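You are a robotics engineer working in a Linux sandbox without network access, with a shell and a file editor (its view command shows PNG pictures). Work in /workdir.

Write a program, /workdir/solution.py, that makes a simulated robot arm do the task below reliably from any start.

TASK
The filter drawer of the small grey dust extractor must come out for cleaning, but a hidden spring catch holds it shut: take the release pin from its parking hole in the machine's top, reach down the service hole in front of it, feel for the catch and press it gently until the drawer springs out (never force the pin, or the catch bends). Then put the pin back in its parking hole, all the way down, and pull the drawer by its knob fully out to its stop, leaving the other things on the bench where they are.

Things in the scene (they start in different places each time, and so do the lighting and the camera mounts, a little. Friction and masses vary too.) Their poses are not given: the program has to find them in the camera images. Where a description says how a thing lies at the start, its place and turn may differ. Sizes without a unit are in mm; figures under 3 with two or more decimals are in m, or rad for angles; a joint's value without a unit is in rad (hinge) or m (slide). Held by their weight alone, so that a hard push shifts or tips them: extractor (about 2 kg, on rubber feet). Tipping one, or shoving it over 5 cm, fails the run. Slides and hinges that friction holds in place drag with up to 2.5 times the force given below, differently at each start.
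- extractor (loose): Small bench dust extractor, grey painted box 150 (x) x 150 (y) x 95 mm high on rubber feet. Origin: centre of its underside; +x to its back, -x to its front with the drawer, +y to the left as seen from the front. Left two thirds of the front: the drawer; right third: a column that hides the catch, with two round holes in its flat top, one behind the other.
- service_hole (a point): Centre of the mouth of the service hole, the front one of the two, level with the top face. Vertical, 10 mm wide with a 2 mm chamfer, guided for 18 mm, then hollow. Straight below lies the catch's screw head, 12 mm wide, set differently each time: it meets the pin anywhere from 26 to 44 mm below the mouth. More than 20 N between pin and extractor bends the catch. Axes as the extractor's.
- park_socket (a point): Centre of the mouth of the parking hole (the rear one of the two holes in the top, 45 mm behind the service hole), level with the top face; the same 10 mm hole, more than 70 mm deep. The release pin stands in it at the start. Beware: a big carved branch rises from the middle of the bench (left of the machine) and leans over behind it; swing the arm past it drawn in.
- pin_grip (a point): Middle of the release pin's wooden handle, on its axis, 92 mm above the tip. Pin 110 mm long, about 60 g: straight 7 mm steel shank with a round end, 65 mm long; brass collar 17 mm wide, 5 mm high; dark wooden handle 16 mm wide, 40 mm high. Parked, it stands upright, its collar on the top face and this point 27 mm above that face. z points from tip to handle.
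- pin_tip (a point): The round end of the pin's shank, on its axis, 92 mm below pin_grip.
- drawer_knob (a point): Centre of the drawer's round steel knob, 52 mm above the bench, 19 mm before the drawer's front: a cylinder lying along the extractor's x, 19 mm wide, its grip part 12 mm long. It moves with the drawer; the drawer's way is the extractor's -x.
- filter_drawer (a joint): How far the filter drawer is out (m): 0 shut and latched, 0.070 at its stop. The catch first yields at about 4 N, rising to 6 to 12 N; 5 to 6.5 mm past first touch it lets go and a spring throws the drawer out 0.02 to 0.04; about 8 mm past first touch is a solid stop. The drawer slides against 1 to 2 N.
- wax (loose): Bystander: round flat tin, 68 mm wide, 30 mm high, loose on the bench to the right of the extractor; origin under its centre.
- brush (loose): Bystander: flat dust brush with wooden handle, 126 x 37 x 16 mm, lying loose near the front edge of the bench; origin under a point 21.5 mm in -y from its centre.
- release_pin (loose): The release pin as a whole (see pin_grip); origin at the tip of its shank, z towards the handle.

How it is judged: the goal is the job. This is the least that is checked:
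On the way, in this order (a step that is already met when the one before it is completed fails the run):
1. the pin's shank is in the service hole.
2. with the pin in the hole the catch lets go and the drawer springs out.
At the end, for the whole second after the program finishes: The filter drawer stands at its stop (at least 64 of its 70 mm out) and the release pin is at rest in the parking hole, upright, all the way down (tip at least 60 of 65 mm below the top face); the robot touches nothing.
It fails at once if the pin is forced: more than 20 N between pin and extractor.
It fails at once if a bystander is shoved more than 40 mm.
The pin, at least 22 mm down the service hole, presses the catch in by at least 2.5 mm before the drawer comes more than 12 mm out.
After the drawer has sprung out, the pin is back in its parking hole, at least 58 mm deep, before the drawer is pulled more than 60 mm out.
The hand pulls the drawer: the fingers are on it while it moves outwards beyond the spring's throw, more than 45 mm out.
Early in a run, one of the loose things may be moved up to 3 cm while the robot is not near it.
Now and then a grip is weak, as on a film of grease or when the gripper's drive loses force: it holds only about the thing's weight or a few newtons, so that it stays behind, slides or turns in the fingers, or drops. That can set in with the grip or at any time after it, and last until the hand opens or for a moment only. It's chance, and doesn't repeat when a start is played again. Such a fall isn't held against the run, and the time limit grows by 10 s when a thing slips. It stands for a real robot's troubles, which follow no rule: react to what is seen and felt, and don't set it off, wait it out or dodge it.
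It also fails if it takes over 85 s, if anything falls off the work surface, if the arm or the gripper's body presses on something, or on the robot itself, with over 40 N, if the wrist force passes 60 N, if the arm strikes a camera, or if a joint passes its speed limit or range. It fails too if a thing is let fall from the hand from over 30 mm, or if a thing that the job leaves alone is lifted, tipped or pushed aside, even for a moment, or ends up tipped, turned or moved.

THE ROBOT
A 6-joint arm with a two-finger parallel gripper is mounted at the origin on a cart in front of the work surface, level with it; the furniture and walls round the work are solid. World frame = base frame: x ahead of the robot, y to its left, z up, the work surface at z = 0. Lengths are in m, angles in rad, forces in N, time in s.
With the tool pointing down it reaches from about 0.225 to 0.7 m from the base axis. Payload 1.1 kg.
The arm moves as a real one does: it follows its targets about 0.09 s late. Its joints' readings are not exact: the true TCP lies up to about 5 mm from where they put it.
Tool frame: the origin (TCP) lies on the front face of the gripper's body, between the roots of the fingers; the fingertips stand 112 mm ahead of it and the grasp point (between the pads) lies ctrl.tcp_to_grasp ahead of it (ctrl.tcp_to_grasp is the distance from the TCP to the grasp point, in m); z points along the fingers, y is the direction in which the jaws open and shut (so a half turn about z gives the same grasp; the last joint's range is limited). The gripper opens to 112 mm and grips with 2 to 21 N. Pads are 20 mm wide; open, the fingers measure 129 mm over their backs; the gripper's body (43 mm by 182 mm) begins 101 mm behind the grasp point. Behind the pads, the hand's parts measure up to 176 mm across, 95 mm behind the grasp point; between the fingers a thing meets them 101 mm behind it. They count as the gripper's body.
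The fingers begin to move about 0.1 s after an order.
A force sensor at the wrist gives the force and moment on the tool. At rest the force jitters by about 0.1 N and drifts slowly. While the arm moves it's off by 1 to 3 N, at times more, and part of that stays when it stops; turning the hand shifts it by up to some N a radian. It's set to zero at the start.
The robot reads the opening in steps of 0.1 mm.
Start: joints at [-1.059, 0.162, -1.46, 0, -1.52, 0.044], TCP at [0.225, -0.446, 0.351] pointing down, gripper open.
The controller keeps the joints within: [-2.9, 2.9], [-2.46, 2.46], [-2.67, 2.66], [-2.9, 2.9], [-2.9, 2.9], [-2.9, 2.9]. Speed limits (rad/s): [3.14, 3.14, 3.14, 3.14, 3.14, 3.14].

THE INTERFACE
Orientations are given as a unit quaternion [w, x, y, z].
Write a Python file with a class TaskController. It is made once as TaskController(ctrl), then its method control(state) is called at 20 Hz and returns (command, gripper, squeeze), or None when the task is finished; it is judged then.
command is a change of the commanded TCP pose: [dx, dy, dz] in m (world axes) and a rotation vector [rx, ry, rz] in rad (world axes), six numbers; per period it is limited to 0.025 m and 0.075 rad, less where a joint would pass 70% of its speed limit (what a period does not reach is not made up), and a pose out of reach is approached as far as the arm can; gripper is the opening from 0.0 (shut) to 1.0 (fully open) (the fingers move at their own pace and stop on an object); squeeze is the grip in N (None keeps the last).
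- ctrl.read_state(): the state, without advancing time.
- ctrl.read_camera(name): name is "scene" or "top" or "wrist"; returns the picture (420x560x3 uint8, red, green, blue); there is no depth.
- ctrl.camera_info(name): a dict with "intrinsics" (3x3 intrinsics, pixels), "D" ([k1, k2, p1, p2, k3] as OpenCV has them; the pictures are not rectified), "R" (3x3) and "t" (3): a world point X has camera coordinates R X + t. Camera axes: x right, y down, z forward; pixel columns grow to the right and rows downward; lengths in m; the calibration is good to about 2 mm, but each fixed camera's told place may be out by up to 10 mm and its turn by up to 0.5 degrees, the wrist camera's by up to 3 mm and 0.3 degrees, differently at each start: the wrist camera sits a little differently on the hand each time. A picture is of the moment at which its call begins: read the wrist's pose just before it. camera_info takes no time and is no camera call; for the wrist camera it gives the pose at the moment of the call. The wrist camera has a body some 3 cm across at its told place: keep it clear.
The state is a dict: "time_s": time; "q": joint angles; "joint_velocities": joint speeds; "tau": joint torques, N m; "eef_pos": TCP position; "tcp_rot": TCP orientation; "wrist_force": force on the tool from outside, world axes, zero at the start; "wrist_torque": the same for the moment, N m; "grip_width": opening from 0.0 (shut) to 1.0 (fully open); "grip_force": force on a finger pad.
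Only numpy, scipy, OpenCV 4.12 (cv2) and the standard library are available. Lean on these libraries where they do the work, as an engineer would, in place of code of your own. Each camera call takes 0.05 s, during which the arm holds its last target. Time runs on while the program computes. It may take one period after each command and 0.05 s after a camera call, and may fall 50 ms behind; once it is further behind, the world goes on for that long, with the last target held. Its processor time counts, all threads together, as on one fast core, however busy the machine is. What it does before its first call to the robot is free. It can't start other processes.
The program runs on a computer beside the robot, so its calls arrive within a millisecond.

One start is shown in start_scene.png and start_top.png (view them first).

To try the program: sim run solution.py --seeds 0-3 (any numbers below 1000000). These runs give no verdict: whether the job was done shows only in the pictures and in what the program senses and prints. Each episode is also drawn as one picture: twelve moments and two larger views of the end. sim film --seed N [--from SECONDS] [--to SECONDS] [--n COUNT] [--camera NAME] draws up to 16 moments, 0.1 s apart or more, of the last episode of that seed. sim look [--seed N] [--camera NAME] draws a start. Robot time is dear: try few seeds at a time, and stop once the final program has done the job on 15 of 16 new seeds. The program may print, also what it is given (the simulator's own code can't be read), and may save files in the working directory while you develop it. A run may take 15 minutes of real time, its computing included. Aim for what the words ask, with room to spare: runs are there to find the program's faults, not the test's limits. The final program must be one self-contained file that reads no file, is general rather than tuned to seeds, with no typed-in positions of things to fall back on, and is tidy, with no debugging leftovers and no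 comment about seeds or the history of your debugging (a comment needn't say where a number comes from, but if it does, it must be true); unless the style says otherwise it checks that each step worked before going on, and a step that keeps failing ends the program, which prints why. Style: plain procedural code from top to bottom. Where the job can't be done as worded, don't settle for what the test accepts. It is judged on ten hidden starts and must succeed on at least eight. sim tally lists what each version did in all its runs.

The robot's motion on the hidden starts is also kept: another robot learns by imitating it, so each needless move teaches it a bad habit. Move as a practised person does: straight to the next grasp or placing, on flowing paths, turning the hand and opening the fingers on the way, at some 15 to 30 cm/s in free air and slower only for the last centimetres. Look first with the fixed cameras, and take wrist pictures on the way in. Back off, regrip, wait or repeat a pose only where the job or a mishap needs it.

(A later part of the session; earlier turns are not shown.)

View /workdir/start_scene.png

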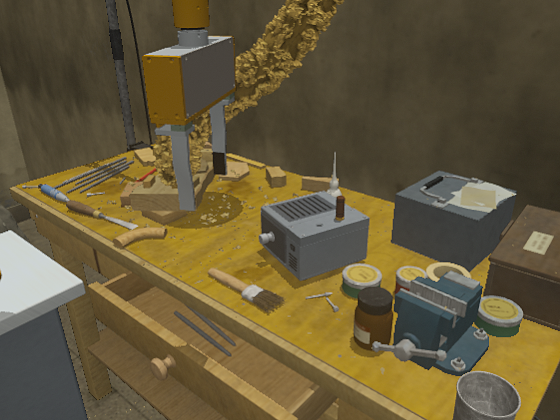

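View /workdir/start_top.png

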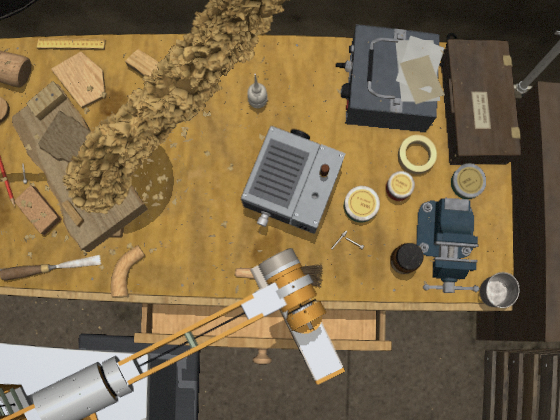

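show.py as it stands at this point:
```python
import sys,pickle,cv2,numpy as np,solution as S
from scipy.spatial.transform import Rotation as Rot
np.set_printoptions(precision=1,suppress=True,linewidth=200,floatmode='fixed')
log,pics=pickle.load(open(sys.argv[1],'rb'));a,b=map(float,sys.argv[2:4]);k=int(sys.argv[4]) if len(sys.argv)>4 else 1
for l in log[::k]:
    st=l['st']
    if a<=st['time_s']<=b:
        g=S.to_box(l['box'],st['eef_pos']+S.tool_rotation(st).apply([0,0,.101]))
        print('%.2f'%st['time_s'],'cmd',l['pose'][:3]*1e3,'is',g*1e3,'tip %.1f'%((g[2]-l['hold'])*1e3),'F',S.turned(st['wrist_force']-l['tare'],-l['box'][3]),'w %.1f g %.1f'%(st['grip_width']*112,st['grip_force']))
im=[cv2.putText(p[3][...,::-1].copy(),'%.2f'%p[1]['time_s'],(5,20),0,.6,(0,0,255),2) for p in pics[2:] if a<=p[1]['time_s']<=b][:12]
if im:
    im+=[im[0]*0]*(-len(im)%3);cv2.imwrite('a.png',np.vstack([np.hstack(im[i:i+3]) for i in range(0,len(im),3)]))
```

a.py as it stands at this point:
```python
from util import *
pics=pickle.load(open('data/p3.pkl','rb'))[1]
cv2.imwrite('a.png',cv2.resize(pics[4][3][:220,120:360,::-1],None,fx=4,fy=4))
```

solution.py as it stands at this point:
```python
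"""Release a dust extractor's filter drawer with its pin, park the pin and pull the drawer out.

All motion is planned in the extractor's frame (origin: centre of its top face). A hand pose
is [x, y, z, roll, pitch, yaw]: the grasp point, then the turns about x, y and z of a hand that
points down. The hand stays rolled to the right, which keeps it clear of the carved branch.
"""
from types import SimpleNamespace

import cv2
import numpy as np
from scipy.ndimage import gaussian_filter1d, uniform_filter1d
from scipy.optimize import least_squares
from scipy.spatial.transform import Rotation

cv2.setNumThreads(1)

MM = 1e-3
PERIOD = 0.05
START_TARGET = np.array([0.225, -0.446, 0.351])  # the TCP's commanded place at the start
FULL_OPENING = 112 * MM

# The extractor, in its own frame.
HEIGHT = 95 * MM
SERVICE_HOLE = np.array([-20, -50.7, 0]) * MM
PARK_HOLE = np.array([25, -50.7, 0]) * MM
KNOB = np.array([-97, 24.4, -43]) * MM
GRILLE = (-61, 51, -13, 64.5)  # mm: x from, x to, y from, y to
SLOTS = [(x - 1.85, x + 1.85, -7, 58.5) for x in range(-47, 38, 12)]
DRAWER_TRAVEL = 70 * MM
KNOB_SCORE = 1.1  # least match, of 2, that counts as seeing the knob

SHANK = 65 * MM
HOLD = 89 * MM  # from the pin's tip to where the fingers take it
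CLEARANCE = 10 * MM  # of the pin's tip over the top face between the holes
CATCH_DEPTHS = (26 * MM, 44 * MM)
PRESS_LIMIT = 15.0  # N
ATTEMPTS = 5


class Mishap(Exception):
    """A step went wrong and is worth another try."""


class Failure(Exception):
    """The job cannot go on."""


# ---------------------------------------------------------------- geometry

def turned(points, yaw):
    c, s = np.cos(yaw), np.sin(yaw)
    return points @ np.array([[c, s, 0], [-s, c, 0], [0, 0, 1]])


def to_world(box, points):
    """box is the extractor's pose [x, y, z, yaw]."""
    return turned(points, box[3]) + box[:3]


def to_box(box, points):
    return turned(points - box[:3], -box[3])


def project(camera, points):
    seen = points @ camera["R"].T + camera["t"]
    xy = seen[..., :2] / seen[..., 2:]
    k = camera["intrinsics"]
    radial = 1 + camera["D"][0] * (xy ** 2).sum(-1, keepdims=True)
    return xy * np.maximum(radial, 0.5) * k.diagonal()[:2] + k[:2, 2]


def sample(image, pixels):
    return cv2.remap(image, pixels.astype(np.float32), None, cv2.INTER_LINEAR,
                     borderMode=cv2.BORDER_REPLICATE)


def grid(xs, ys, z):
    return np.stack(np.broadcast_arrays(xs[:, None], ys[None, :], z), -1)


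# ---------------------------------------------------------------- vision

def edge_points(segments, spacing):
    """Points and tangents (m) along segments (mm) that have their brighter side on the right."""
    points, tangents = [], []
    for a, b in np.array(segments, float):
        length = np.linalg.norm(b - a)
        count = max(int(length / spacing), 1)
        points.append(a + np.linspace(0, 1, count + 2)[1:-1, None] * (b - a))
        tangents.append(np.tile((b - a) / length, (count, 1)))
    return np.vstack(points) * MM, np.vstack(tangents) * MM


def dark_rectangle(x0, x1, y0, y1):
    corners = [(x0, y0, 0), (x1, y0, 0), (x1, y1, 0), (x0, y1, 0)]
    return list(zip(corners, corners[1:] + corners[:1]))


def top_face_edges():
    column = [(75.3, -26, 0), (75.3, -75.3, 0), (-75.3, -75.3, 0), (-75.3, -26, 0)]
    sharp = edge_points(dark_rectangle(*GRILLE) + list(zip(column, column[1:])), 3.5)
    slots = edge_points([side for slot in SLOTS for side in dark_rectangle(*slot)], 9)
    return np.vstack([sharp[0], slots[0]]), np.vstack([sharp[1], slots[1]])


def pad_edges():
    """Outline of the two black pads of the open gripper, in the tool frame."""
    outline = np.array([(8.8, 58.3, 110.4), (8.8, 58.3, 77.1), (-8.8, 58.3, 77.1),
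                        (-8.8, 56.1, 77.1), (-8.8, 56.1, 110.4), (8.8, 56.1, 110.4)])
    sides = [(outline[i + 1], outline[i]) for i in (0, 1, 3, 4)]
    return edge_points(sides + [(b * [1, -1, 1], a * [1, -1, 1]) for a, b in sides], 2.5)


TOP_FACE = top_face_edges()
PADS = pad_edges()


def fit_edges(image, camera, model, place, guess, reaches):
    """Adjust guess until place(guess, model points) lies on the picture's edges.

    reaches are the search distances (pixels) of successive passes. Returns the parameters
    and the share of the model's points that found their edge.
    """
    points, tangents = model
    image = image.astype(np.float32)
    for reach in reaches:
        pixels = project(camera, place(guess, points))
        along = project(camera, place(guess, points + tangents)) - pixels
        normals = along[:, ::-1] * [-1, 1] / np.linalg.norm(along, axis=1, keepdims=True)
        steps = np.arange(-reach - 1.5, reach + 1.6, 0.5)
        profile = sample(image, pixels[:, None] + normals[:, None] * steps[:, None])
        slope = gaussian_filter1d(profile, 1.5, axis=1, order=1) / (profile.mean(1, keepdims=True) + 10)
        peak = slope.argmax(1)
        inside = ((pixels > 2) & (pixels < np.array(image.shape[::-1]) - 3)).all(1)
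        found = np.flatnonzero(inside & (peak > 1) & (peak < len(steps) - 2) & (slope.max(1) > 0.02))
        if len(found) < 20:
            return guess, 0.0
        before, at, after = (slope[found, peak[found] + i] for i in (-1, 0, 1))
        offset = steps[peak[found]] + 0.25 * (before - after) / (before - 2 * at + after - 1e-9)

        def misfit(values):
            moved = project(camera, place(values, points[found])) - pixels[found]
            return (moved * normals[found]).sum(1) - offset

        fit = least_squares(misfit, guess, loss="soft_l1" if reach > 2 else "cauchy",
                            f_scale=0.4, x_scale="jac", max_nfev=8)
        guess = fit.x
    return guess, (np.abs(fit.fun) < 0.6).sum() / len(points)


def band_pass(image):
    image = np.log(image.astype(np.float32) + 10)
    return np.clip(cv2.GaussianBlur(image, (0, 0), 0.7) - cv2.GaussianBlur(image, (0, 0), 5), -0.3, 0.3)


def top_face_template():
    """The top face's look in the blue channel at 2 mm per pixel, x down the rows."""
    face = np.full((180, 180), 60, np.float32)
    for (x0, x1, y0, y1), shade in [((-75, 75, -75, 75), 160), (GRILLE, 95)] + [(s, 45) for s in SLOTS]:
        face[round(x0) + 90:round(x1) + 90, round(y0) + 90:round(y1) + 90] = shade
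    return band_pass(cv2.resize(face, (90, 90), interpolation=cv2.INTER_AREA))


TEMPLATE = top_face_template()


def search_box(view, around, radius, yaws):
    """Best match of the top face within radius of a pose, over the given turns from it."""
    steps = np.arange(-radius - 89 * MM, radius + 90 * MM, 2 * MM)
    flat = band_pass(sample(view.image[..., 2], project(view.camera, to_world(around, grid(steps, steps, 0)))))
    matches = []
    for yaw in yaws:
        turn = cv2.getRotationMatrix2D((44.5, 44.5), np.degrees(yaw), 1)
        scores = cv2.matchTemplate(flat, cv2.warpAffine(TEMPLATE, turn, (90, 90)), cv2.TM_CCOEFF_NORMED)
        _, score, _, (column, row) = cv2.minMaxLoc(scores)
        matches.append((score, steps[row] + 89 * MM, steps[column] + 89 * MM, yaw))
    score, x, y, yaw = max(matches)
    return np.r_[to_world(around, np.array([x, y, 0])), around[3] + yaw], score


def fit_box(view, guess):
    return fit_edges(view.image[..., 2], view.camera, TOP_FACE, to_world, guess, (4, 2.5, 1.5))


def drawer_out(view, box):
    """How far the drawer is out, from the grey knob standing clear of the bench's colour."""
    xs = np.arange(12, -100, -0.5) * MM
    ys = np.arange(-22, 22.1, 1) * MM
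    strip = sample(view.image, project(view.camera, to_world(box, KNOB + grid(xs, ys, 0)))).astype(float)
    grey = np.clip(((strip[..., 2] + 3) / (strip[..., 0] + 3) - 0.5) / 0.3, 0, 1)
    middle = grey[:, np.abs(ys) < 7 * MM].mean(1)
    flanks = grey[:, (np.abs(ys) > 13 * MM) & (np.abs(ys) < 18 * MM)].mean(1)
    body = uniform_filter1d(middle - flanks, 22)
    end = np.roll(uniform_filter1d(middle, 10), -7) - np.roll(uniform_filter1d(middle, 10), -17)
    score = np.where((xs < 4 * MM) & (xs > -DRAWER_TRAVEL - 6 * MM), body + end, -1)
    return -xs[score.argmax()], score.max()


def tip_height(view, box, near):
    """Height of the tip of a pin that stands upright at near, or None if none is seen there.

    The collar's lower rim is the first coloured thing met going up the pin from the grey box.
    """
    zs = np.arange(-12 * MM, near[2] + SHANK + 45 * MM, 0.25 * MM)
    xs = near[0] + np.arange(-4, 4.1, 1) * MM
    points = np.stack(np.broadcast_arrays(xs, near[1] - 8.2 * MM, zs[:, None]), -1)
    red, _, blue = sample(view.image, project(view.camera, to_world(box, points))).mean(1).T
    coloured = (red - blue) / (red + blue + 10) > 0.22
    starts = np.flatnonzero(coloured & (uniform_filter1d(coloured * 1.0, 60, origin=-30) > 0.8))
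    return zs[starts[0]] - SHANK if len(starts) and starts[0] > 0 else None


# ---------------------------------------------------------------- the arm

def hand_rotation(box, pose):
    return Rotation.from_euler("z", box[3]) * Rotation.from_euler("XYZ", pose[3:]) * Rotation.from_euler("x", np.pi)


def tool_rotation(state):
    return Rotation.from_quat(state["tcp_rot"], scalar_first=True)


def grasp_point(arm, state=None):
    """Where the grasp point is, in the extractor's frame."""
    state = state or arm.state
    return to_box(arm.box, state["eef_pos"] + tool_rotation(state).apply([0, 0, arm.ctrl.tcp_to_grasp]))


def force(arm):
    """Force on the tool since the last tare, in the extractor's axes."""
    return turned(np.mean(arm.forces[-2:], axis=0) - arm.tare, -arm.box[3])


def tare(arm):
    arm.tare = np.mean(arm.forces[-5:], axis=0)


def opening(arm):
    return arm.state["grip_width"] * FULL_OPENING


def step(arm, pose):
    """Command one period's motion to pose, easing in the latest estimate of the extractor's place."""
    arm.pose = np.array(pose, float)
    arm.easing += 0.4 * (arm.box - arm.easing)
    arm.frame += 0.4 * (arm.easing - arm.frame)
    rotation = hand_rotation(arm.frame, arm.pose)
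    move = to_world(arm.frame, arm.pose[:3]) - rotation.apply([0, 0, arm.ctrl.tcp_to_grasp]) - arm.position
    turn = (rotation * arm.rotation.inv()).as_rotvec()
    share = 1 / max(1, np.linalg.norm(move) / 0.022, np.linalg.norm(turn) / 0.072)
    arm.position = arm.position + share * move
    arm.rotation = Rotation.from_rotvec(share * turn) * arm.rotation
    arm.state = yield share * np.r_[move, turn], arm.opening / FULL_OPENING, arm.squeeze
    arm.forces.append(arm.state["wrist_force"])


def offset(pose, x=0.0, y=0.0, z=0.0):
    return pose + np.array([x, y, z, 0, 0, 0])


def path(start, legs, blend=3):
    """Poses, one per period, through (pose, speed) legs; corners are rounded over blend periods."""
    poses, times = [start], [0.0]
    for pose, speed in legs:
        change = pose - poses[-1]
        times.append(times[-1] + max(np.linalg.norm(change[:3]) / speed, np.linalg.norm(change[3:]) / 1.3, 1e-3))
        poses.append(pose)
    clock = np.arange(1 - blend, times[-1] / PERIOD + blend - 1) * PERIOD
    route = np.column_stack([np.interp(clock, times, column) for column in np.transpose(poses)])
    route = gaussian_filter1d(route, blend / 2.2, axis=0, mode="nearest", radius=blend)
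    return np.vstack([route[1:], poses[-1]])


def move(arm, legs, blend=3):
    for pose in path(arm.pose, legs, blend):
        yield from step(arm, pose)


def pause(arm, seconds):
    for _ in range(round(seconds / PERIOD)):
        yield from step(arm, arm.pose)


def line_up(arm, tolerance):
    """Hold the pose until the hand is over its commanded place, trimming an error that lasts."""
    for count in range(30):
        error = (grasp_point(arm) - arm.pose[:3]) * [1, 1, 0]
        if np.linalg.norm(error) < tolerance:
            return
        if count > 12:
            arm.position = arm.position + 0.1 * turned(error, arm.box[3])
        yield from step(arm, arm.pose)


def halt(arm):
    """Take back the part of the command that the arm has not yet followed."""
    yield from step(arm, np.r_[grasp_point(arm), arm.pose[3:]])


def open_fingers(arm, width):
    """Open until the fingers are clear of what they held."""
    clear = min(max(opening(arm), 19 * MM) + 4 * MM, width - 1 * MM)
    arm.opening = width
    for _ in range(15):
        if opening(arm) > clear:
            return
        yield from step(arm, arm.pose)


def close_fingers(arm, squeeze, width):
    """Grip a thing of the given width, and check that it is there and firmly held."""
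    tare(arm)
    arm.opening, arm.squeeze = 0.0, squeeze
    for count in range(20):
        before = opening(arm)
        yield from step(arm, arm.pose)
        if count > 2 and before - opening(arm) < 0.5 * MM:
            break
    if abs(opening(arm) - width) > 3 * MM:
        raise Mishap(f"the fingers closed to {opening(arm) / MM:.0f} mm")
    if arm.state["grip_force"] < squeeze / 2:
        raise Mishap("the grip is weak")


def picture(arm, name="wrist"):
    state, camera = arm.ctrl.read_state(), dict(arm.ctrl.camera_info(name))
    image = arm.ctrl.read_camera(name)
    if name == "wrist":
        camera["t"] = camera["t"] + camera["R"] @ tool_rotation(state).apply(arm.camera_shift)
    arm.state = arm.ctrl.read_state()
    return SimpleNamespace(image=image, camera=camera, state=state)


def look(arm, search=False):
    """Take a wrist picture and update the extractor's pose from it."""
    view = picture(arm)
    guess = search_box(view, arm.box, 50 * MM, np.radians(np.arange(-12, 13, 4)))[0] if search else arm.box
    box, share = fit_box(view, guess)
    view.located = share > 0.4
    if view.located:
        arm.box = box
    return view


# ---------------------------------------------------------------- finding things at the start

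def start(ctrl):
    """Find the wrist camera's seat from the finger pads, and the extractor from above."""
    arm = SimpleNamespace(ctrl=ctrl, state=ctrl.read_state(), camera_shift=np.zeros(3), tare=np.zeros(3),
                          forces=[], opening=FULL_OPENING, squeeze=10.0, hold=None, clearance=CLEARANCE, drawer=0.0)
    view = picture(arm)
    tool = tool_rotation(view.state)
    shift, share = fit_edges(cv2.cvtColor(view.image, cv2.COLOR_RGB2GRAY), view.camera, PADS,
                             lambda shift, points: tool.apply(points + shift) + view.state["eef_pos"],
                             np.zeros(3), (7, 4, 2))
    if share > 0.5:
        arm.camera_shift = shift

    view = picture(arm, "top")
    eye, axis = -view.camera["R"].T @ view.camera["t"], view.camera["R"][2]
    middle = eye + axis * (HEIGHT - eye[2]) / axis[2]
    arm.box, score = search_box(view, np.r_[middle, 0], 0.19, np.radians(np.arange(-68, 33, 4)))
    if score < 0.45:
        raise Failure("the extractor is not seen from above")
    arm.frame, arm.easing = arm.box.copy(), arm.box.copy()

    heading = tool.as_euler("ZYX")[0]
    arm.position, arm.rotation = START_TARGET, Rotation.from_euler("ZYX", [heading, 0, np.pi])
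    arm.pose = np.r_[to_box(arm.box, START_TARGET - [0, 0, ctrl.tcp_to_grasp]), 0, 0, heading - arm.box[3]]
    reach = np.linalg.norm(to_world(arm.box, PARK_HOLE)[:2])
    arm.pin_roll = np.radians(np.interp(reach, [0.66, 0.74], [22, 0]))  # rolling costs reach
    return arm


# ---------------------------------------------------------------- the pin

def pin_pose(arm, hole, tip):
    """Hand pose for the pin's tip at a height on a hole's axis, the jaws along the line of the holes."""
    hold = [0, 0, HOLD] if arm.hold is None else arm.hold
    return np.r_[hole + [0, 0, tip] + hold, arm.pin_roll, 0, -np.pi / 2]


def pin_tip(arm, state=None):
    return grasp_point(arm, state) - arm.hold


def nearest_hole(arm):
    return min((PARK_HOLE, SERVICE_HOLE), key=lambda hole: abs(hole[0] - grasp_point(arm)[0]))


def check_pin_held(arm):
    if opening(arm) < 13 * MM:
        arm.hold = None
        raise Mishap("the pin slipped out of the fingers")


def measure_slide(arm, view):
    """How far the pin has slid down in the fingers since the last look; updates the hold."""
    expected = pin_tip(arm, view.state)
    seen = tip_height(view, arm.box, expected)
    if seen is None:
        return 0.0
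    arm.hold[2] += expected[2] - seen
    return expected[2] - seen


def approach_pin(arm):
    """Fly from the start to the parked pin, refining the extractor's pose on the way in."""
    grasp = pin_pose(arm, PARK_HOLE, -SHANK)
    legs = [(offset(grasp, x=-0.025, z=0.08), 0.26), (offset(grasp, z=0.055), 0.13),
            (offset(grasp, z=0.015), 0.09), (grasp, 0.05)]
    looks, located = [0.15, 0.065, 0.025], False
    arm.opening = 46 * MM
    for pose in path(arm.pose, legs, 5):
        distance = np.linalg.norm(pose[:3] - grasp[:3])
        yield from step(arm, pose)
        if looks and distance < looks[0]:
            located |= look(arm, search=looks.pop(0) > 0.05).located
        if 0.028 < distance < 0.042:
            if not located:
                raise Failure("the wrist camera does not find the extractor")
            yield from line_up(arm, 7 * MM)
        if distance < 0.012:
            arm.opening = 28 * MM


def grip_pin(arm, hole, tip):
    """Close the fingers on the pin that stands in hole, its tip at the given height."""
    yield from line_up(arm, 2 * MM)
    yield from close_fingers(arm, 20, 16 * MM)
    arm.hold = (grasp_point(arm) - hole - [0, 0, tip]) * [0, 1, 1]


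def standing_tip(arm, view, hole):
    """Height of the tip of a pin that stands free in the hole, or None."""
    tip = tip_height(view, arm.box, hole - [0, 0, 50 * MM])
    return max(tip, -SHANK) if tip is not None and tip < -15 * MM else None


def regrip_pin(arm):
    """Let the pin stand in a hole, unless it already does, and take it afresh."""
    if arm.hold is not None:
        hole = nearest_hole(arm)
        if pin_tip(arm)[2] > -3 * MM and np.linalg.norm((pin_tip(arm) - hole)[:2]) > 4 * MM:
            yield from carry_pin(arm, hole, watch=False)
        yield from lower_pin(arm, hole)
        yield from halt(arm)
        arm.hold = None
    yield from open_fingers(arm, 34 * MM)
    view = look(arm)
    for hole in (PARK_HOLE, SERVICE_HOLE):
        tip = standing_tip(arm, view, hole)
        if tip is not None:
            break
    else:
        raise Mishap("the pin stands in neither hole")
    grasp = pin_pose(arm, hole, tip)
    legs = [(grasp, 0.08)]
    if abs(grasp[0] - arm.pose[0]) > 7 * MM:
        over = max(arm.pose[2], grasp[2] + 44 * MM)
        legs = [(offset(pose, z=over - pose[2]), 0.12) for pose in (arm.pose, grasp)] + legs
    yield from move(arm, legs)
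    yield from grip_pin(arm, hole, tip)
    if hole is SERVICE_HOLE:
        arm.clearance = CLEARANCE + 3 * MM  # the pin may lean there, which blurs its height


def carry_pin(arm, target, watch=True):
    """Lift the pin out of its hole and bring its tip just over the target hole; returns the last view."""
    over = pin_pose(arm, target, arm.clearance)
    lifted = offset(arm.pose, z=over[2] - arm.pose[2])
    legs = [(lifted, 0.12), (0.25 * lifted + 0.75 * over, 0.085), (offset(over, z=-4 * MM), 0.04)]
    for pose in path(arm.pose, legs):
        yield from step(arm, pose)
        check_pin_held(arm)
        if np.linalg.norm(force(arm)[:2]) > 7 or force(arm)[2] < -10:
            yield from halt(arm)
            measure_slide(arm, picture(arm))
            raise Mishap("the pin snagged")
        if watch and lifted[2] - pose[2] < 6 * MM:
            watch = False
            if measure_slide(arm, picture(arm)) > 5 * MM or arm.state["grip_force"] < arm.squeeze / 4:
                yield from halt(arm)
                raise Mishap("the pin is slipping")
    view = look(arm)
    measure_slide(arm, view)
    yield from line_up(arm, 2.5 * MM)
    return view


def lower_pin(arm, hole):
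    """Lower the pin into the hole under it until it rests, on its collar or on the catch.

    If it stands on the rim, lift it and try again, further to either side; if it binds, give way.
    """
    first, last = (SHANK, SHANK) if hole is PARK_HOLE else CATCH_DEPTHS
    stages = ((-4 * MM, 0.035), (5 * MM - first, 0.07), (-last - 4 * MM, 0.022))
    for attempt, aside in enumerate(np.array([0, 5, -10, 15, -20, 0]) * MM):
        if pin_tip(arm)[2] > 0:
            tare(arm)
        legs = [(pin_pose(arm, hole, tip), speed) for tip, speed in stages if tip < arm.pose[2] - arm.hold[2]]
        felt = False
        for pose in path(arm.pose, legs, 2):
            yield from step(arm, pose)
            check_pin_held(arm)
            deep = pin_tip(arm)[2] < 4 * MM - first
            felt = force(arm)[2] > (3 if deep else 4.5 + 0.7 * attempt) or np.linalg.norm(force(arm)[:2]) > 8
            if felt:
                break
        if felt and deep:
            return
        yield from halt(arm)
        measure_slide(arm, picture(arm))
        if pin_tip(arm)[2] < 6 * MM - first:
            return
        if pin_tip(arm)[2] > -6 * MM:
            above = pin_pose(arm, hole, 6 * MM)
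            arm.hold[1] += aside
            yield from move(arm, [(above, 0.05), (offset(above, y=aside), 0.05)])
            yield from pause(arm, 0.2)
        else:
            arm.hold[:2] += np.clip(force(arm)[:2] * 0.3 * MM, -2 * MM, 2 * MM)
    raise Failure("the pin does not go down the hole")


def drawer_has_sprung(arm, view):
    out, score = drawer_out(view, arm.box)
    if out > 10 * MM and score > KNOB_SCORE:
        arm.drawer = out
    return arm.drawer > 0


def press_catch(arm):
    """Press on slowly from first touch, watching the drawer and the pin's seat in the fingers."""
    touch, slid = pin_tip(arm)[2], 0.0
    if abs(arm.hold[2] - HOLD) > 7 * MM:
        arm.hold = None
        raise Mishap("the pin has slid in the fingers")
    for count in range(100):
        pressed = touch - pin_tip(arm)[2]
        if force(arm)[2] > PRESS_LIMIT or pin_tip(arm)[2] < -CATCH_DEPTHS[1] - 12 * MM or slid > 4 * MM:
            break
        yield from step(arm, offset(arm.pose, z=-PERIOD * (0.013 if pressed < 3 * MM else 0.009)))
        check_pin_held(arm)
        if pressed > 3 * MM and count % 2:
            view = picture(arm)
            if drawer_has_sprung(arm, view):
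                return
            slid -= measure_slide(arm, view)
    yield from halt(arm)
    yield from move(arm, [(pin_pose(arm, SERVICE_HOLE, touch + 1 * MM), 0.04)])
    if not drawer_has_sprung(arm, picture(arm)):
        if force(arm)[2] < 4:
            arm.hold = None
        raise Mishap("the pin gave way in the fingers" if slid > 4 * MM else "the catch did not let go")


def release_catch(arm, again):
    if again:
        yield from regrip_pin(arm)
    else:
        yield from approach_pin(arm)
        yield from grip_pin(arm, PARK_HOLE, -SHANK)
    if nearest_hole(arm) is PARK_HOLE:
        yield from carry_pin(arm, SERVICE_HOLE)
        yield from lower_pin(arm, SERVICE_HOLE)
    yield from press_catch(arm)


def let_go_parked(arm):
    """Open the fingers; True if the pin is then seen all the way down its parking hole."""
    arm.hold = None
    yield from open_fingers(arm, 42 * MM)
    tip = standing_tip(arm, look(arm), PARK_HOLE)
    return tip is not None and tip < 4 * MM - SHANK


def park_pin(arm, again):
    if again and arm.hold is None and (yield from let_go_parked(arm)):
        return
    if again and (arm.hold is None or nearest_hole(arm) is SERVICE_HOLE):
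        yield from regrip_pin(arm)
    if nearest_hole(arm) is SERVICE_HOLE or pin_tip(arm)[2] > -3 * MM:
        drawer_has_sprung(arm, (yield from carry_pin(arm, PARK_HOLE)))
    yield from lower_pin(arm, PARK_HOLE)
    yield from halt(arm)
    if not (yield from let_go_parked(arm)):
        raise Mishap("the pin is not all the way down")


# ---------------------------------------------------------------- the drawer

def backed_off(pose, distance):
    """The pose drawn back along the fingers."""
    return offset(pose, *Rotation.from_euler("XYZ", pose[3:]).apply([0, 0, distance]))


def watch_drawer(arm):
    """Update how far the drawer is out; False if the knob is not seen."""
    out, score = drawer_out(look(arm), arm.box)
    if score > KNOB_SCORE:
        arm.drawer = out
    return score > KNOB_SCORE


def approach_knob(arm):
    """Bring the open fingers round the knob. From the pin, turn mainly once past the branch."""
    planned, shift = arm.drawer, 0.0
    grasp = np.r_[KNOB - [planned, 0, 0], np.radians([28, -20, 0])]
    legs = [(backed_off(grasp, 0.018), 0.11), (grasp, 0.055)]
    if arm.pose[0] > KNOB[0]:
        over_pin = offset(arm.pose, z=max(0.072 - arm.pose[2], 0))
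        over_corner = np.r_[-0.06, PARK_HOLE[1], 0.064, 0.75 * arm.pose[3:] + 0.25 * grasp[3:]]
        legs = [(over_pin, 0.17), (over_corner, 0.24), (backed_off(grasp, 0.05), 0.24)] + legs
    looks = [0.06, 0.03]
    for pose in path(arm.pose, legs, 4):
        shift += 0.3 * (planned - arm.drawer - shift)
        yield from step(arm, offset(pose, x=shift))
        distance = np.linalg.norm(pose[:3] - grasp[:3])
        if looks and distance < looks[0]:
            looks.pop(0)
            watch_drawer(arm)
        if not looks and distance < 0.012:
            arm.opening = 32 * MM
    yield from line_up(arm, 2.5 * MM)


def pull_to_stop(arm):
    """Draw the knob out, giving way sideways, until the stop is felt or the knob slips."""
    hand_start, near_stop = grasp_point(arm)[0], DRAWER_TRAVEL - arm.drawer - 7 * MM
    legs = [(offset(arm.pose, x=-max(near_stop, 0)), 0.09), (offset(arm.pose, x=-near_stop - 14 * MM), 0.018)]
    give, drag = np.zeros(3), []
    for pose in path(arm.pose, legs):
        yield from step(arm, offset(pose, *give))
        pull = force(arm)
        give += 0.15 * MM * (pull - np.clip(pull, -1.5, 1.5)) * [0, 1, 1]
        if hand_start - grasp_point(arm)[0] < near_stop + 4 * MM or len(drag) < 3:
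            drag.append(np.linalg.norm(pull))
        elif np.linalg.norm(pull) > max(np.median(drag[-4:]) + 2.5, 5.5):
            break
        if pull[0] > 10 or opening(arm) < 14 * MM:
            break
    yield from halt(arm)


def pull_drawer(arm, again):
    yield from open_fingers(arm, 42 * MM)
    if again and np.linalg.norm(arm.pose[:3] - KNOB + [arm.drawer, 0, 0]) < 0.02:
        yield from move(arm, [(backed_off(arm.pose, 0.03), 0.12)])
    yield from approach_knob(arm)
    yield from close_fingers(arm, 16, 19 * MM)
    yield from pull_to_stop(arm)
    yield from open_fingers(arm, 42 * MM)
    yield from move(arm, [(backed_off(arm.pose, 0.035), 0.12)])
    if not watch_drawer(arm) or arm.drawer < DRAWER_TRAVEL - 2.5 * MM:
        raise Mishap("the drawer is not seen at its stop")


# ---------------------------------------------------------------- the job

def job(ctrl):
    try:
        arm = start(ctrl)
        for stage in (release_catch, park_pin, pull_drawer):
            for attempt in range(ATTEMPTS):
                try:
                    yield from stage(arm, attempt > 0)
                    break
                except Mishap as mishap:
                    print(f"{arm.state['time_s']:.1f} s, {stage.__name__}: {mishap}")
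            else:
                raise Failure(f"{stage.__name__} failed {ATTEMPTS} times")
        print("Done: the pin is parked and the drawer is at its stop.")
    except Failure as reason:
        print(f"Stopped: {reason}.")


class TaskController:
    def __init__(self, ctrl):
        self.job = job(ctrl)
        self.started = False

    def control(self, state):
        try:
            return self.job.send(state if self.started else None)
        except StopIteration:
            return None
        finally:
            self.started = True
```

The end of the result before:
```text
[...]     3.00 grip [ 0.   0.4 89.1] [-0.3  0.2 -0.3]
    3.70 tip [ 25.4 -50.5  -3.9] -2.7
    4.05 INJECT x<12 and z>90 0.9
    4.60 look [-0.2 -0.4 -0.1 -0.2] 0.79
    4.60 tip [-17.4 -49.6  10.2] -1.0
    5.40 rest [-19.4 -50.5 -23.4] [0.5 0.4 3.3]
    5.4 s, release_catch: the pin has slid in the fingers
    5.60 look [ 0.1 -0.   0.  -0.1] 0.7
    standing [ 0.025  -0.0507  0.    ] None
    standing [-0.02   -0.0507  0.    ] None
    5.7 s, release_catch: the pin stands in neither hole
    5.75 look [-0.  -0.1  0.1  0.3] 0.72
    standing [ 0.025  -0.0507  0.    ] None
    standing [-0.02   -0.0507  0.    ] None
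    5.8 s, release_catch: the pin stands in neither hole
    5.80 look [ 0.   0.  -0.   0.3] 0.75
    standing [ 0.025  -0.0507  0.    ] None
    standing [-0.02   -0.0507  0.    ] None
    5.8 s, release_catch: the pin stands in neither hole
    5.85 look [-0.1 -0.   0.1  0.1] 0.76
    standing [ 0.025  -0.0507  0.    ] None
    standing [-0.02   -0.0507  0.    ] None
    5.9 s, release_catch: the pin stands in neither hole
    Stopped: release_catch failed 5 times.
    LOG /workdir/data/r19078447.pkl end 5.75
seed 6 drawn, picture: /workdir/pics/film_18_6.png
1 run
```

```bash
cd /workdir; python3 show.py data/r19078447.pkl 3.6 5.62; cp a.png b.png; python3 show.py data/r19088206.pkl 2.9 8.3 2
```

View /workdir/a.png

View /workdir/b.png

```text
3.60 cmd [ 24.6 -50.7  89.5] is [ 25.4 -50.1  72.9] tip -16.2 F [-0.2 -0.1 -0.7] w 15.5 g 20.0
3.65 cmd [ 23.6 -50.7  94.1] is [ 25.5 -50.1  79.2] tip -9.9 F [-0.9 -0.5 -1.3] w 15.5 g 20.0
3.70 cmd [ 21.5 -50.7  97.1] is [ 25.4 -50.1  85.2] tip -2.7 F [-0.9 -0.2 -1.1] w 15.5 g 20.0
3.80 cmd [ 18.3 -50.6  98.5] is [ 24.9 -50.0  93.8] tip 5.8 F [ 0.0  0.2 -0.3] w 15.5 g 20.0
3.85 cmd [ 14.4 -50.6  99.0] is [ 23.7 -49.6  95.7] tip 7.8 F [-0.8  0.4 -2.0] w 15.5 g 20.0
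3.90 cmd [ 10.2 -50.6  99.1] is [ 22.3 -49.2  98.3] tip 10.4 F [ 0.0  0.4 -0.9] w 15.5 g 20.0
3.95 cmd [  5.9 -50.5  99.1] is [ 19.1 -48.6 100.2] tip 12.2 F [ 0.7  1.1 -1.2] w 15.5 g 20.0
4.00 cmd [  1.7 -50.5  99.1] is [ 15.1 -49.1 100.8] tip 12.8 F [-0.4  0.2 -0.6] w 15.5 g 20.0
4.05 cmd [ -2.3 -50.5  99.0] is [ 10.8 -49.5 100.9] tip 12.9 F [-0.4 -0.1 -0.7] w 15.5 g 20.0
4.10 cmd [ -6.0 -50.4  98.9] is [  6.4 -49.8 100.9] tip 12.9 F [-0.2 -0.5 -0.9] w 16.0 g 2.0
4.15 cmd [ -9.0 -50.4  98.5] is [  2.1 -50.2 100.9] tip 13.0 F [ 0.3  0.5 -1.7] w 16.0 g 2.0
4.20 cmd [-11.5 -50.4  98.0] is [ -1.9 -50.6 100.9] tip 12.9 F [ 0.2  0.8 -1.0] w 16.0 g 2.0
4.25 cmd [-13.5 -50.4  97.4] is [ -5.6 -51.2 100.7] tip 12.8 F [ 0.1  0.8 -0.9] w 16.0 g 2.0
4.30 cmd [-15.4 -50.4  96.7] is [ -8.8 -52.0 100.2] tip 12.3 F [-0.9  0.8  0.2] w 16.3 g 0.0
4.35 cmd [-17.1 -50.3  96.1] is [-11.6 -52.8  99.6] tip 11.7 F [-0.9  0.5 -0.0] w 16.3 g 0.0
4.40 cmd [-18.5 -50.3  95.6] is [-13.6 -52.4  98.8] tip 10.9 F [-0.2  1.0 -0.1] w 16.4 g 0.4
4.45 cmd [-19.4 -50.3  95.3] is [-14.9 -51.7  98.6] tip 10.7 F [0.0 0.6 0.9] w 16.4 g 1.6
4.50 cmd [-19.8 -50.3  95.1] is [-15.7 -50.6  98.5] tip 10.6 F [1.0 0.4 1.7] w 16.4 g 2.1
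4.55 cmd [-20.0 -50.3  95.1] is [-16.8 -50.2  98.3] tip 10.3 F [-0.4 -0.2  2.4] w 16.7 g 2.1
4.60 cmd [-20.0 -50.3  95.1] is [-17.4 -49.2  98.2] tip -1.0 F [-0.1 -0.5  3.3] w 16.7 g 2.1
4.70 cmd [-20.0 -50.3  95.1] is [-17.7 -48.2  97.9] tip -1.3 F [-0.3 -0.1  4.1] w 16.9 g 2.1
4.75 cmd [-20.0 -50.3  95.1] is [-17.6 -47.5  97.7] tip -1.4 F [-0.2 -0.2  4.1] w 16.9 g 2.1
4.80 cmd [-20.0 -50.3  95.1] is [-17.6 -47.3  97.5] tip -1.6 F [0.2 0.4 4.3] w 16.9 g 2.1
4.85 cmd [-20.0 -50.3  95.1] is [-18.0 -48.1  97.4] tip -1.7 F [-0.3  0.4  4.0] w 17.0 g 2.1
4.90 cmd [-20.0 -50.3  94.0] is [-18.3 -48.6  97.2] tip -1.9 F [-0.4  0.6  3.7] w 17.0 g 2.1
4.95 cmd [-20.0 -50.3  91.5] is [-18.5 -49.0  97.2] tip -2.0 F [-0.4  0.2  4.3] w 17.2 g 2.1
5.00 cmd [-20.0 -50.3  88.1] is [-18.6 -49.4  96.5] tip -2.7 F [0.0 0.3 4.2] w 17.2 g 2.1
5.05 cmd [-20.0 -50.3  84.6] is [-18.8 -49.7  95.0] tip -4.2 F [-0.3  0.0  4.3] w 17.3 g 2.0
5.10 cmd [-20.0 -50.3  81.3] is [-18.9 -50.0  92.5] tip -6.7 F [ 1.0 -0.3  3.6] w 17.3 g 2.0
5.15 cmd [-20.0 -50.3  78.6] is [-19.1 -50.1  89.1] tip -10.0 F [0.4 0.6 3.5] w 17.6 g 2.1
5.20 cmd [-20.0 -50.3  77.0] is [-19.1 -50.2  85.5] tip -13.7 F [-0.3 -0.2  3.5] w 17.9 g 2.1
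5.25 cmd [-20.0 -50.3  75.8] is [-19.3 -50.2  81.9] tip -17.2 F [-0.3 -0.1  2.6] w 18.1 g 2.0
5.30 cmd [-20.0 -50.3  74.7] is [-19.4 -50.1  79.0] tip -20.2 F [0.2 0.6 2.7] w 18.4 g 2.0
5.35 cmd [-20.0 -50.3  73.6] is [-19.5 -50.1  77.2] tip -22.0 F [0.4 0.6 3.3] w 18.2 g 2.1
5.40 cmd [-20.0 -50.3  73.6] is [-19.4 -50.1  75.8] tip -13.2 F [0.5 0.2 3.4] w 18.2 g 1.9
5.45 cmd [-20.0 -50.3  73.6] is [-18.5 -50.3  75.7] tip -13.3 F [2.0 0.7 5.7] w 17.2 g 10.0
5.50 cmd [-20.0 -50.3  73.6] is [-18.3 -50.4  75.6] tip -13.4 F [1.5 0.7 7.5] w 16.9 g 13.7
5.55 cmd [-20.0 -50.3  73.6] is [-19.8 -51.2  73.7] tip -15.3 F [0.5 0.2 2.2] w 19.7 g 0.0
5.60 cmd [-20.0 -50.3  73.6] is [-21.6 -51.9  70.8] tip -18.2 F [-0.1  0.5 -0.6] w 25.1 g 0.0
2.92 cmd [ 25.0 -50.7  24.0] is [ 25.6 -50.8  24.1] tip -64.9 F [ 0.2  0.4 -0.1] w 28.0 g 0.0
3.02 cmd [ 25.0 -50.7  24.0] is [ 25.6 -50.8  24.1] tip -64.9 F [-0.1  0.3 -0.1] w 19.7 g 0.0
3.12 cmd [ 25.0 -50.7  24.0] is [ 25.6 -50.8  24.1] tip -64.9 F [-0.1  0.4 -0.1] w 15.8 g 2.0
3.22 cmd [ 25.0 -50.7  24.0] is [ 25.6 -50.8  24.1] tip -64.9 F [-0.1  0.4  0.0] w 16.1 g 0.0
3.32 cmd [ 25.0 -50.7  24.6] is [ 25.4 -50.7  24.1] tip -64.9 F [0.2 0.2 0.1] w 24.7 g 0.0
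3.47 cmd [ 25.0 -50.7  28.6] is [ 25.4 -50.7  24.1] tip -64.9 F [ 0.7  0.1 -0.2] w 33.6 g 0.0
3.57 cmd [ 25.0 -50.7  35.5] is [ 24.0 -50.2  24.7] tip -64.3 F [ 0.7  0.4 -0.3] w 33.9 g 0.0
3.67 cmd [ 25.0 -50.7  40.2] is [ 24.1 -50.3  29.9] tip -59.1 F [-0.5 -0.2 -1.0] w 34.0 g 0.0
3.77 cmd [ 25.0 -50.7  41.3] is [ 24.7 -50.5  35.1] tip -53.9 F [-0.1  0.5 -0.1] w 34.0 g 0.0
3.87 cmd [ 25.0 -50.7  41.3] is [ 25.1 -50.7  38.0] tip -51.0 F [-0.0 -0.3 -0.1] w 34.0 g 0.0
3.97 cmd [ 25.0 -50.7  41.3] is [ 25.2 -50.7  39.2] tip -49.8 F [ 0.1 -0.5 -0.4] w 31.0 g 0.0
4.07 cmd [ 25.0 -50.7  41.3] is [ 25.3 -50.6  39.9] tip -49.1 F [-0.2 -0.3 -0.6] w 19.4 g 0.0
4.17 cmd [ 25.0 -50.7  42.2] is [ 25.3 -50.6  40.1] tip -47.7 F [ 0.2 -0.7 -0.6] w 15.4 g 20.0
4.27 cmd [ 25.0 -50.7  48.2] is [ 25.1 -50.5  40.6] tip -47.2 F [ 0.1 -0.5 -1.8] w 15.4 g 20.0
4.37 cmd [ 25.0 -50.7  59.3] is [ 25.0 -50.5  44.7] tip -43.1 F [-0.1  0.0 -2.2] w 15.4 g 20.0
4.47 cmd [ 25.0 -50.7  71.3] is [ 25.3 -50.6  54.8] tip -33.0 F [-0.4 -0.2 -1.6] w 15.4 g 20.0
4.57 cmd [ 24.9 -50.7  83.2] is [ 25.4 -50.6  67.4] tip -20.5 F [-1.2  1.3 -1.6] w 15.4 g 20.0
4.67 cmd [ 23.5 -50.7  93.1] is [ 25.4 -50.7  79.5] tip -8.4 F [ 0.1  0.7 -1.4] w 15.4 g 20.0
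4.82 cmd [ 18.0 -50.7  97.3] is [ 24.8 -50.4  93.4] tip 12.3 F [ 0.9 -0.5  0.8] w 15.4 g 20.0
4.92 cmd [  9.8 -50.7  97.8] is [ 22.1 -49.7  97.8] tip 16.7 F [ 1.1  0.5 -0.3] w 15.4 g 20.0
5.02 cmd [  1.4 -50.6  97.8] is [ 17.9 -48.7 100.6] tip 19.5 F [ 4.6 -0.3 -1.8] w 15.4 g 20.3
5.12 cmd [ -6.3 -50.6  97.6] is [ 10.9 -48.1 101.7] tip 20.5 F [ 5.3 -0.4 -2.1] w 15.8 g 20.8
5.22 cmd [-11.6 -50.6  96.7] is [  3.1 -47.6 104.2] tip 23.1 F [ 4.9 -0.2  2.3] w 16.0 g 20.2
5.32 cmd [-15.6 -50.6  95.4] is [ -4.8 -48.3 104.4] tip 23.3 F [ 1.6 -0.2  4.0] w 15.8 g 20.1
5.42 cmd [-18.6 -50.6  94.3] is [ -9.1 -48.7 104.1] tip 22.9 F [1.8 0.1 6.2] w 15.8 g 20.5
5.52 cmd [-19.9 -50.6  93.9] is [-12.1 -48.9 103.9] tip 22.8 F [2.6 0.2 6.6] w 16.0 g 20.6
5.62 cmd [-20.0 -50.6  93.8] is [-13.6 -48.6 103.9] tip 20.0 F [2.3 0.1 7.3] w 16.0 g 20.6
5.77 cmd [-20.0 -50.6  93.8] is [-14.2 -48.6 103.9] tip 20.0 F [ 2.2 -0.0  7.5] w 16.0 g 20.6
5.87 cmd [-20.0 -50.6  93.8] is [-14.4 -48.7 103.9] tip 20.0 F [ 2.3 -0.1  7.3] w 16.0 g 20.5
5.97 cmd [-20.0 -50.6  93.8] is [-14.4 -48.8 103.9] tip 20.0 F [ 2.3 -0.2  7.4] w 16.0 g 20.6
6.07 cmd [-20.0 -50.6  93.8] is [-14.5 -48.9 103.9] tip 20.0 F [ 2.2 -0.0  7.4] w 16.0 g 20.6
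6.17 cmd [-20.0 -50.6  93.8] is [-14.5 -48.9 103.9] tip 20.0 F [2.1 0.1 7.3] w 16.0 g 20.6
6.27 cmd [-20.0 -50.6  93.8] is [-14.5 -48.9 103.9] tip 20.0 F [2.3 0.0 7.5] w 16.0 g 20.6
6.37 cmd [-20.0 -50.6  93.8] is [-14.5 -48.9 103.9] tip 20.0 F [ 2.0 -0.1  7.7] w 16.0 g 20.6
6.47 cmd [-20.0 -50.6  93.8] is [-15.1 -49.1 103.9] tip 20.0 F [ 2.2 -0.4  7.1] w 16.0 g 20.6
6.57 cmd [-20.0 -50.6  93.8] is [-16.1 -49.4 103.8] tip 20.0 F [2.3 0.3 7.7] w 16.0 g 20.6
6.67 cmd [-20.0 -50.6  93.8] is [-17.0 -49.7 103.8] tip 20.0 F [ 2.6 -0.3  7.6] w 16.0 g 20.6
6.77 cmd [-20.0 -50.6  93.3] is [-17.7 -49.9 103.8] tip 20.0 F [ 0.2  0.0 -0.1] w 16.0 g 20.6
6.87 cmd [-20.0 -50.6  90.3] is [-18.1 -50.1 103.8] tip 19.9 F [ 0.1 -0.1  1.0] w 16.0 g 20.6
6.97 cmd [-20.0 -50.6  86.8] is [-18.0 -50.2 103.6] tip 19.8 F [-0.4  0.0  4.2] w 15.8 g 20.6
7.07 cmd [-17.9 -50.4 103.2] is [-17.8 -50.4 103.6] tip 19.5 F [-1.1 -0.4  2.2] w 15.8 g 20.5
7.22 cmd [-18.3 -50.4 100.7] is [-22.5 -52.0 104.8] tip 20.7 F [-1.9 -0.7 -6.4] w 15.5 g 19.6
7.32 cmd [-19.0 -50.5  96.2] is [-22.8 -53.0 104.6] tip 20.4 F [-1.9 -0.1 -3.6] w 15.7 g 19.7
7.42 cmd [-19.7 -50.6  92.1] is [-22.7 -53.2 104.0] tip 19.9 F [-3.1  0.4  3.7] w 15.5 g 19.8
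7.52 cmd [-20.0 -50.6  90.3] is [-22.3 -53.0 103.6] tip 19.5 F [-4.6 -0.3  7.6] w 15.5 g 19.8
7.62 cmd [-20.0 -50.6  90.1] is [-22.0 -53.8 103.5] tip 19.4 F [-4.2 -0.3  8.6] w 15.5 g 19.9
7.72 cmd [-20.0 -50.6  90.1] is [-22.0 -53.7 103.5] tip 19.3 F [-4.3 -0.1  8.7] w 15.5 g 19.9
7.82 cmd [-20.0 -50.6  89.6] is [-22.0 -53.6 103.5] tip 19.4 F [ 0.3  0.2 -0.1] w 15.5 g 19.9
7.92 cmd [-20.0 -50.6  86.6] is [-21.9 -53.6 103.4] tip 19.3 F [-0.2  0.5  0.8] w 15.5 g 19.9
8.02 cmd [-20.0 -50.6  83.1] is [-21.4 -53.8 103.2] tip 19.1 F [-0.6  0.3  3.7] w 15.5 g 19.9
8.12 cmd [-20.0 -50.6  78.7] is [-19.8 -54.4 103.1] tip 19.0 F [-0.5 -0.0  3.5] w 15.4 g 20.0
8.22 cmd [-18.6 -54.9 102.3] is [-18.6 -54.9 102.3] tip 18.2 F [-0.9 -1.1  6.7] w 15.4 g 20.1
```

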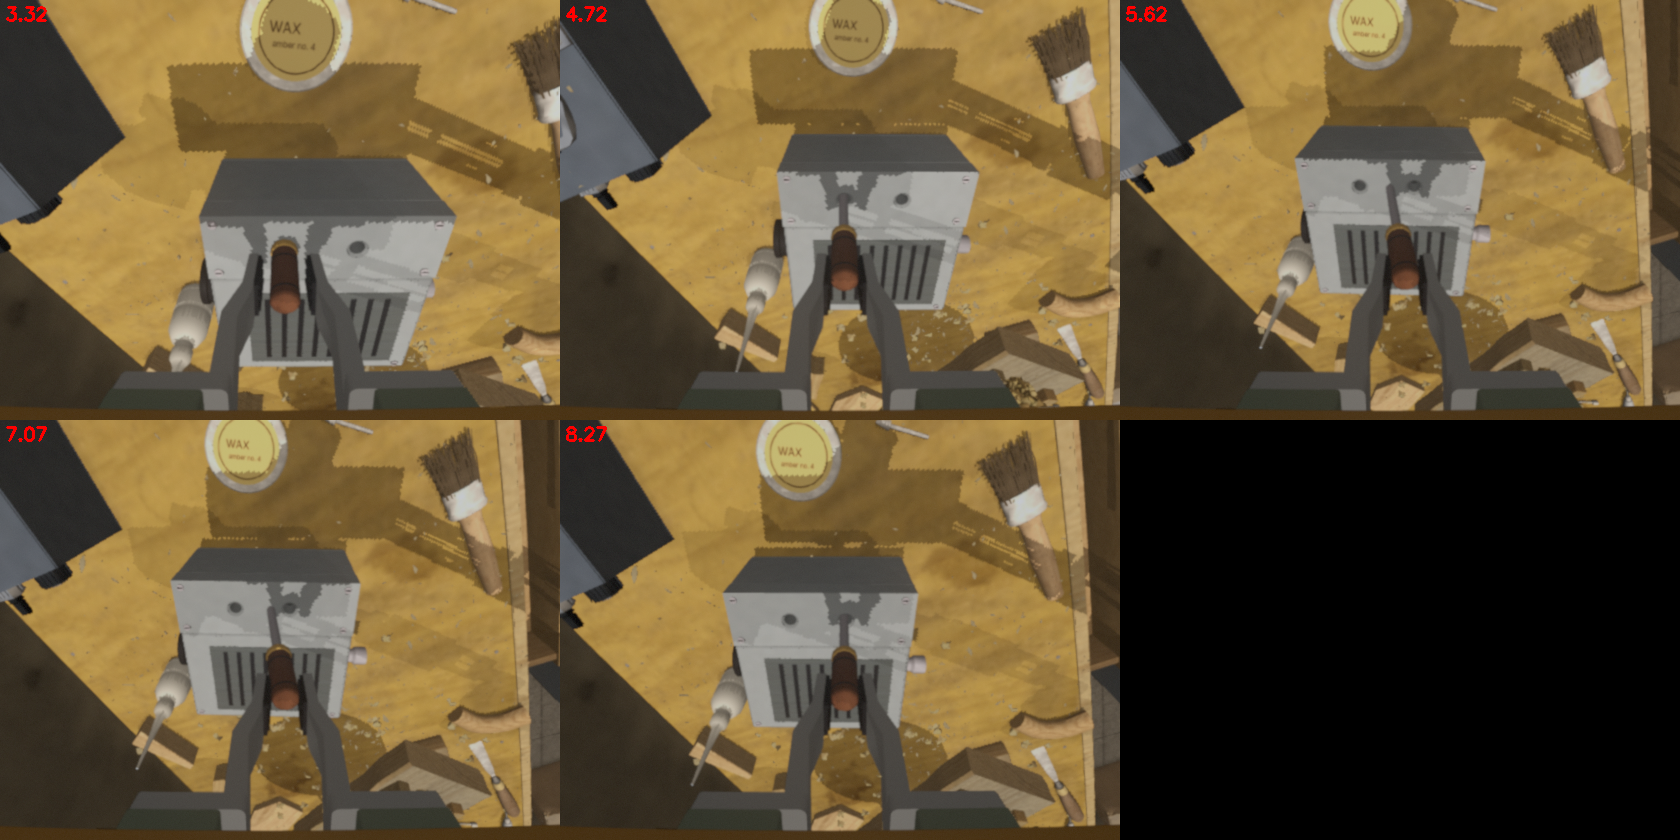

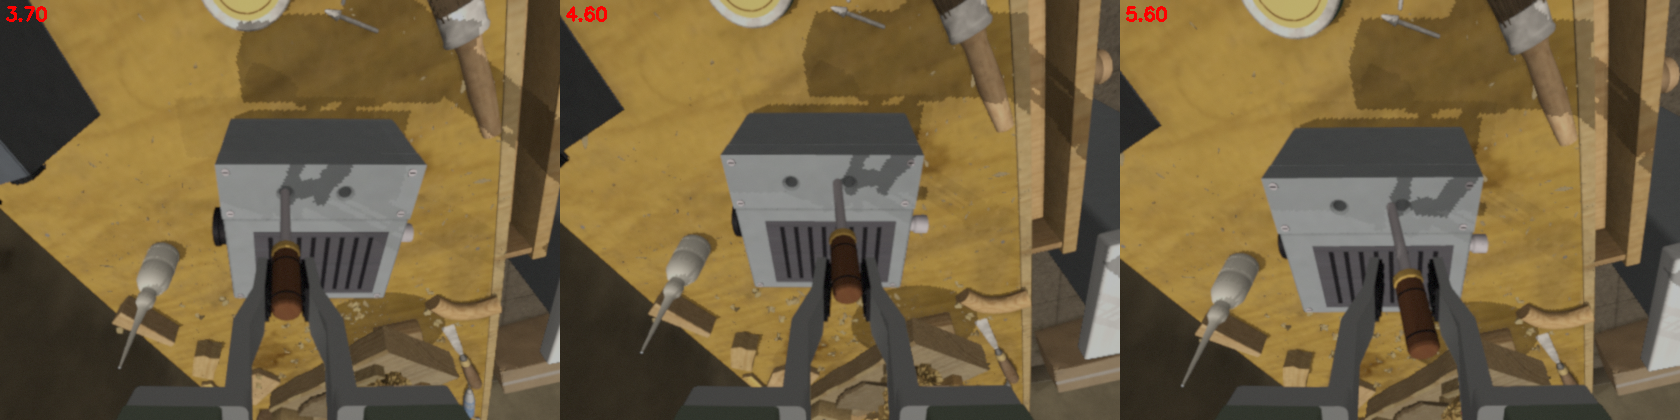

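```bash
cd /workdir; python3 - <<'E'
s=open('work.py').read()
a=s.index("def tip_height");b=s.index("# ---------------------------------------------------------------- the arm")
s=s[:a]+'''def find_collar(view, box, near, highest):
    """Place of the collar's underside, the pin's tip being no higher than highest; None if not seen.

    The collar is a yellow band between the grey box and the brown handle. It is sought in the
    vertical plane along the holes through near, up to 12 mm either side of it.
    """
    xs = near[0] + np.arange(-12, 12.1, 0.75) * MM
    zs = np.arange(-16 * MM, highest + SHANK + 12 * MM, 0.5 * MM)
    angles = np.radians(np.linspace(-70, 70, 9))
    arc = 8.5 * MM * np.column_stack([np.sin(angles), -np.cos(angles), 0 * angles])
    centres = np.stack(np.broadcast_arrays(xs[:, None], near[1], zs + 2.5 * MM), -1).reshape(-1, 1, 3)
    colours = sample(view.image, project(view.camera, to_world(box, centres + arc))).astype(float)
    green, blue = colours[..., 1], colours[..., 2]
    yellow = np.clip((green - blue) / (green + blue + 10), 0, 0.5).mean(1).reshape(len(xs), -1)
    band = uniform_filter1d(yellow, 9, axis=1)
    score = band[:, 16:-16] - np.maximum(band[:, :-32], band[:, 32:])
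    i, j = np.unravel_index(score.argmax(), score.shape)
    find_collar.score = score[i, j]  #DBG
    return np.array([xs[i], near[1], zs[j + 16]]) if score[i, j] > 0.06 else None


'''+s[b:]
open('work.py','w').write(s)
E
cat > a.py <<'E'
import glob,pickle,numpy as np,work as S,time
from types import SimpleNamespace as N
np.set_printoptions(precision=1,suppress=True,linewidth=200,floatmode='fixed')
for f in sorted(glob.glob('data/r*.pkl'))[1:]:
    log,pics=pickle.load(open(f,'rb'));o=[]
    for n,st,cam,im,(box,sh) in pics[4:]:
        R=S.tool_rotation(st);cam=dict(cam,t=cam['t']+cam['R']@R.apply(sh));g=S.to_box(box,st['eef_pos']+R.apply([0,0,.101]))
        if g[0]<-.05:continue
        v=N(image=im,camera=cam)
        if st['grip_width']<.17:
            tip=g-[0,0,.089];t=time.time();c=S.find_collar(v,box,tip,tip[2]+.03);t=time.time()-t
            o.append('%s%.2f'%(None if c is None else ((c-tip)[[0,2]]*1e3-[0,65]),S.find_collar.score))
        else:
          for h,k in((S.PARK_HOLE,'P'),(S.SERVICE_HOLE,'S')):
            c=S.find_collar(v,box,h,-.02);o.append(k+'%s%.2f'%(None if c is None else ((c-h)[[0,2]]*1e3),S.find_collar.score))
    print(f,round(t*1e3),' '.join(o))
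E
python3 a.py
```

```text
data/r18626237.pkl 13 P[0.0 4.0]0.13 SNone0.00 [0.0 3.5]0.15 [0.0 3.1]0.13 [0.0 3.5]0.14 [0.0 3.6]0.14 [0.0 3.4]0.13 [0.0 3.2]0.13 [0.0 3.0]0.15 P[0.8 3.0]0.14 SNone0.00
data/r18628808.pkl 13 P[0.0 5.5]0.16 SNone0.00 [0.0 4.4]0.18 [0.0 4.2]0.18 [-0.8  4.2]0.17 [0.0 4.9]0.18 [0.0 4.4]0.18 [-0.8  4.7]0.17 [0.0 4.7]0.18 [0.0 4.8]0.19 P[0.8 3.5]0.17 SNone0.00
data/r18838713.pkl 12 P[0.0 3.5]0.13 SNone0.00 [0.0 3.0]0.15 [0.0 3.0]0.16 [0.0 3.0]0.14 [0.0 3.2]0.13 [0.0 2.9]0.14 [0.0 2.6]0.15 [0.0 2.9]0.15 P[0.0 2.5]0.14 SNone0.00
data/r18841371.pkl 13 P[0.0 3.0]0.14 SNone0.00 [0.0 3.0]0.15 [0.8 3.0]0.13 [0.0 2.8]0.13 [0.0 3.0]0.13 [0.0 3.0]0.13 [0.0 2.9]0.13 [0.0 2.8]0.13 [0.0 3.0]0.15 P[0.0 2.0]0.14 SNone0.00
data/r18842300.pkl 17 P[0.0 4.0]0.16 SNone0.00 [0.0 2.7]0.17 [0.0 3.3]0.15 [0.0 3.2]0.14 [0.0 3.3]0.13 [0.0 3.1]0.14 [0.0 3.3]0.15 [0.0 2.8]0.16 P[0.8 2.5]0.16 SNone0.00
data/r18847354.pkl 12 P[0.8 4.0]0.13 SNone0.00 [0.0 3.1]0.15 [0.0 3.2]0.15 [0.0 3.2]0.14 [0.0 3.4]0.13 [0.0 3.5]0.14 [0.0 3.8]0.13 [-0.8  3.2]0.15 [0.0 3.0]0.15 P[0.8 2.5]0.15 SNone0.00
data/r19078447.pkl 11 P[0.0 4.0]0.14 SNone0.00 [0.0 2.3]0.16 [ 1.5 -8.6]0.15 PNone0.00 SNone0.00 PNone0.00 SNone0.00 PNone0.00 SNone0.00 PNone0.00 SNone0.03
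data/r19088206.pkl 10 P[-0.8  3.5]0.14 SNone0.00 P[0.8 3.0]0.15 SNone0.00 [  0.0 -13.1]0.13 [  3.8 -14.4]0.13 [  3.8 -13.6]0.14 [  0.8 -11.9]0.13 [  0.8 -13.9]0.14 [  0.8 -14.6]0.14 [  0.8 -14.6]0.15 [  0.8 -14.3]0.15
```

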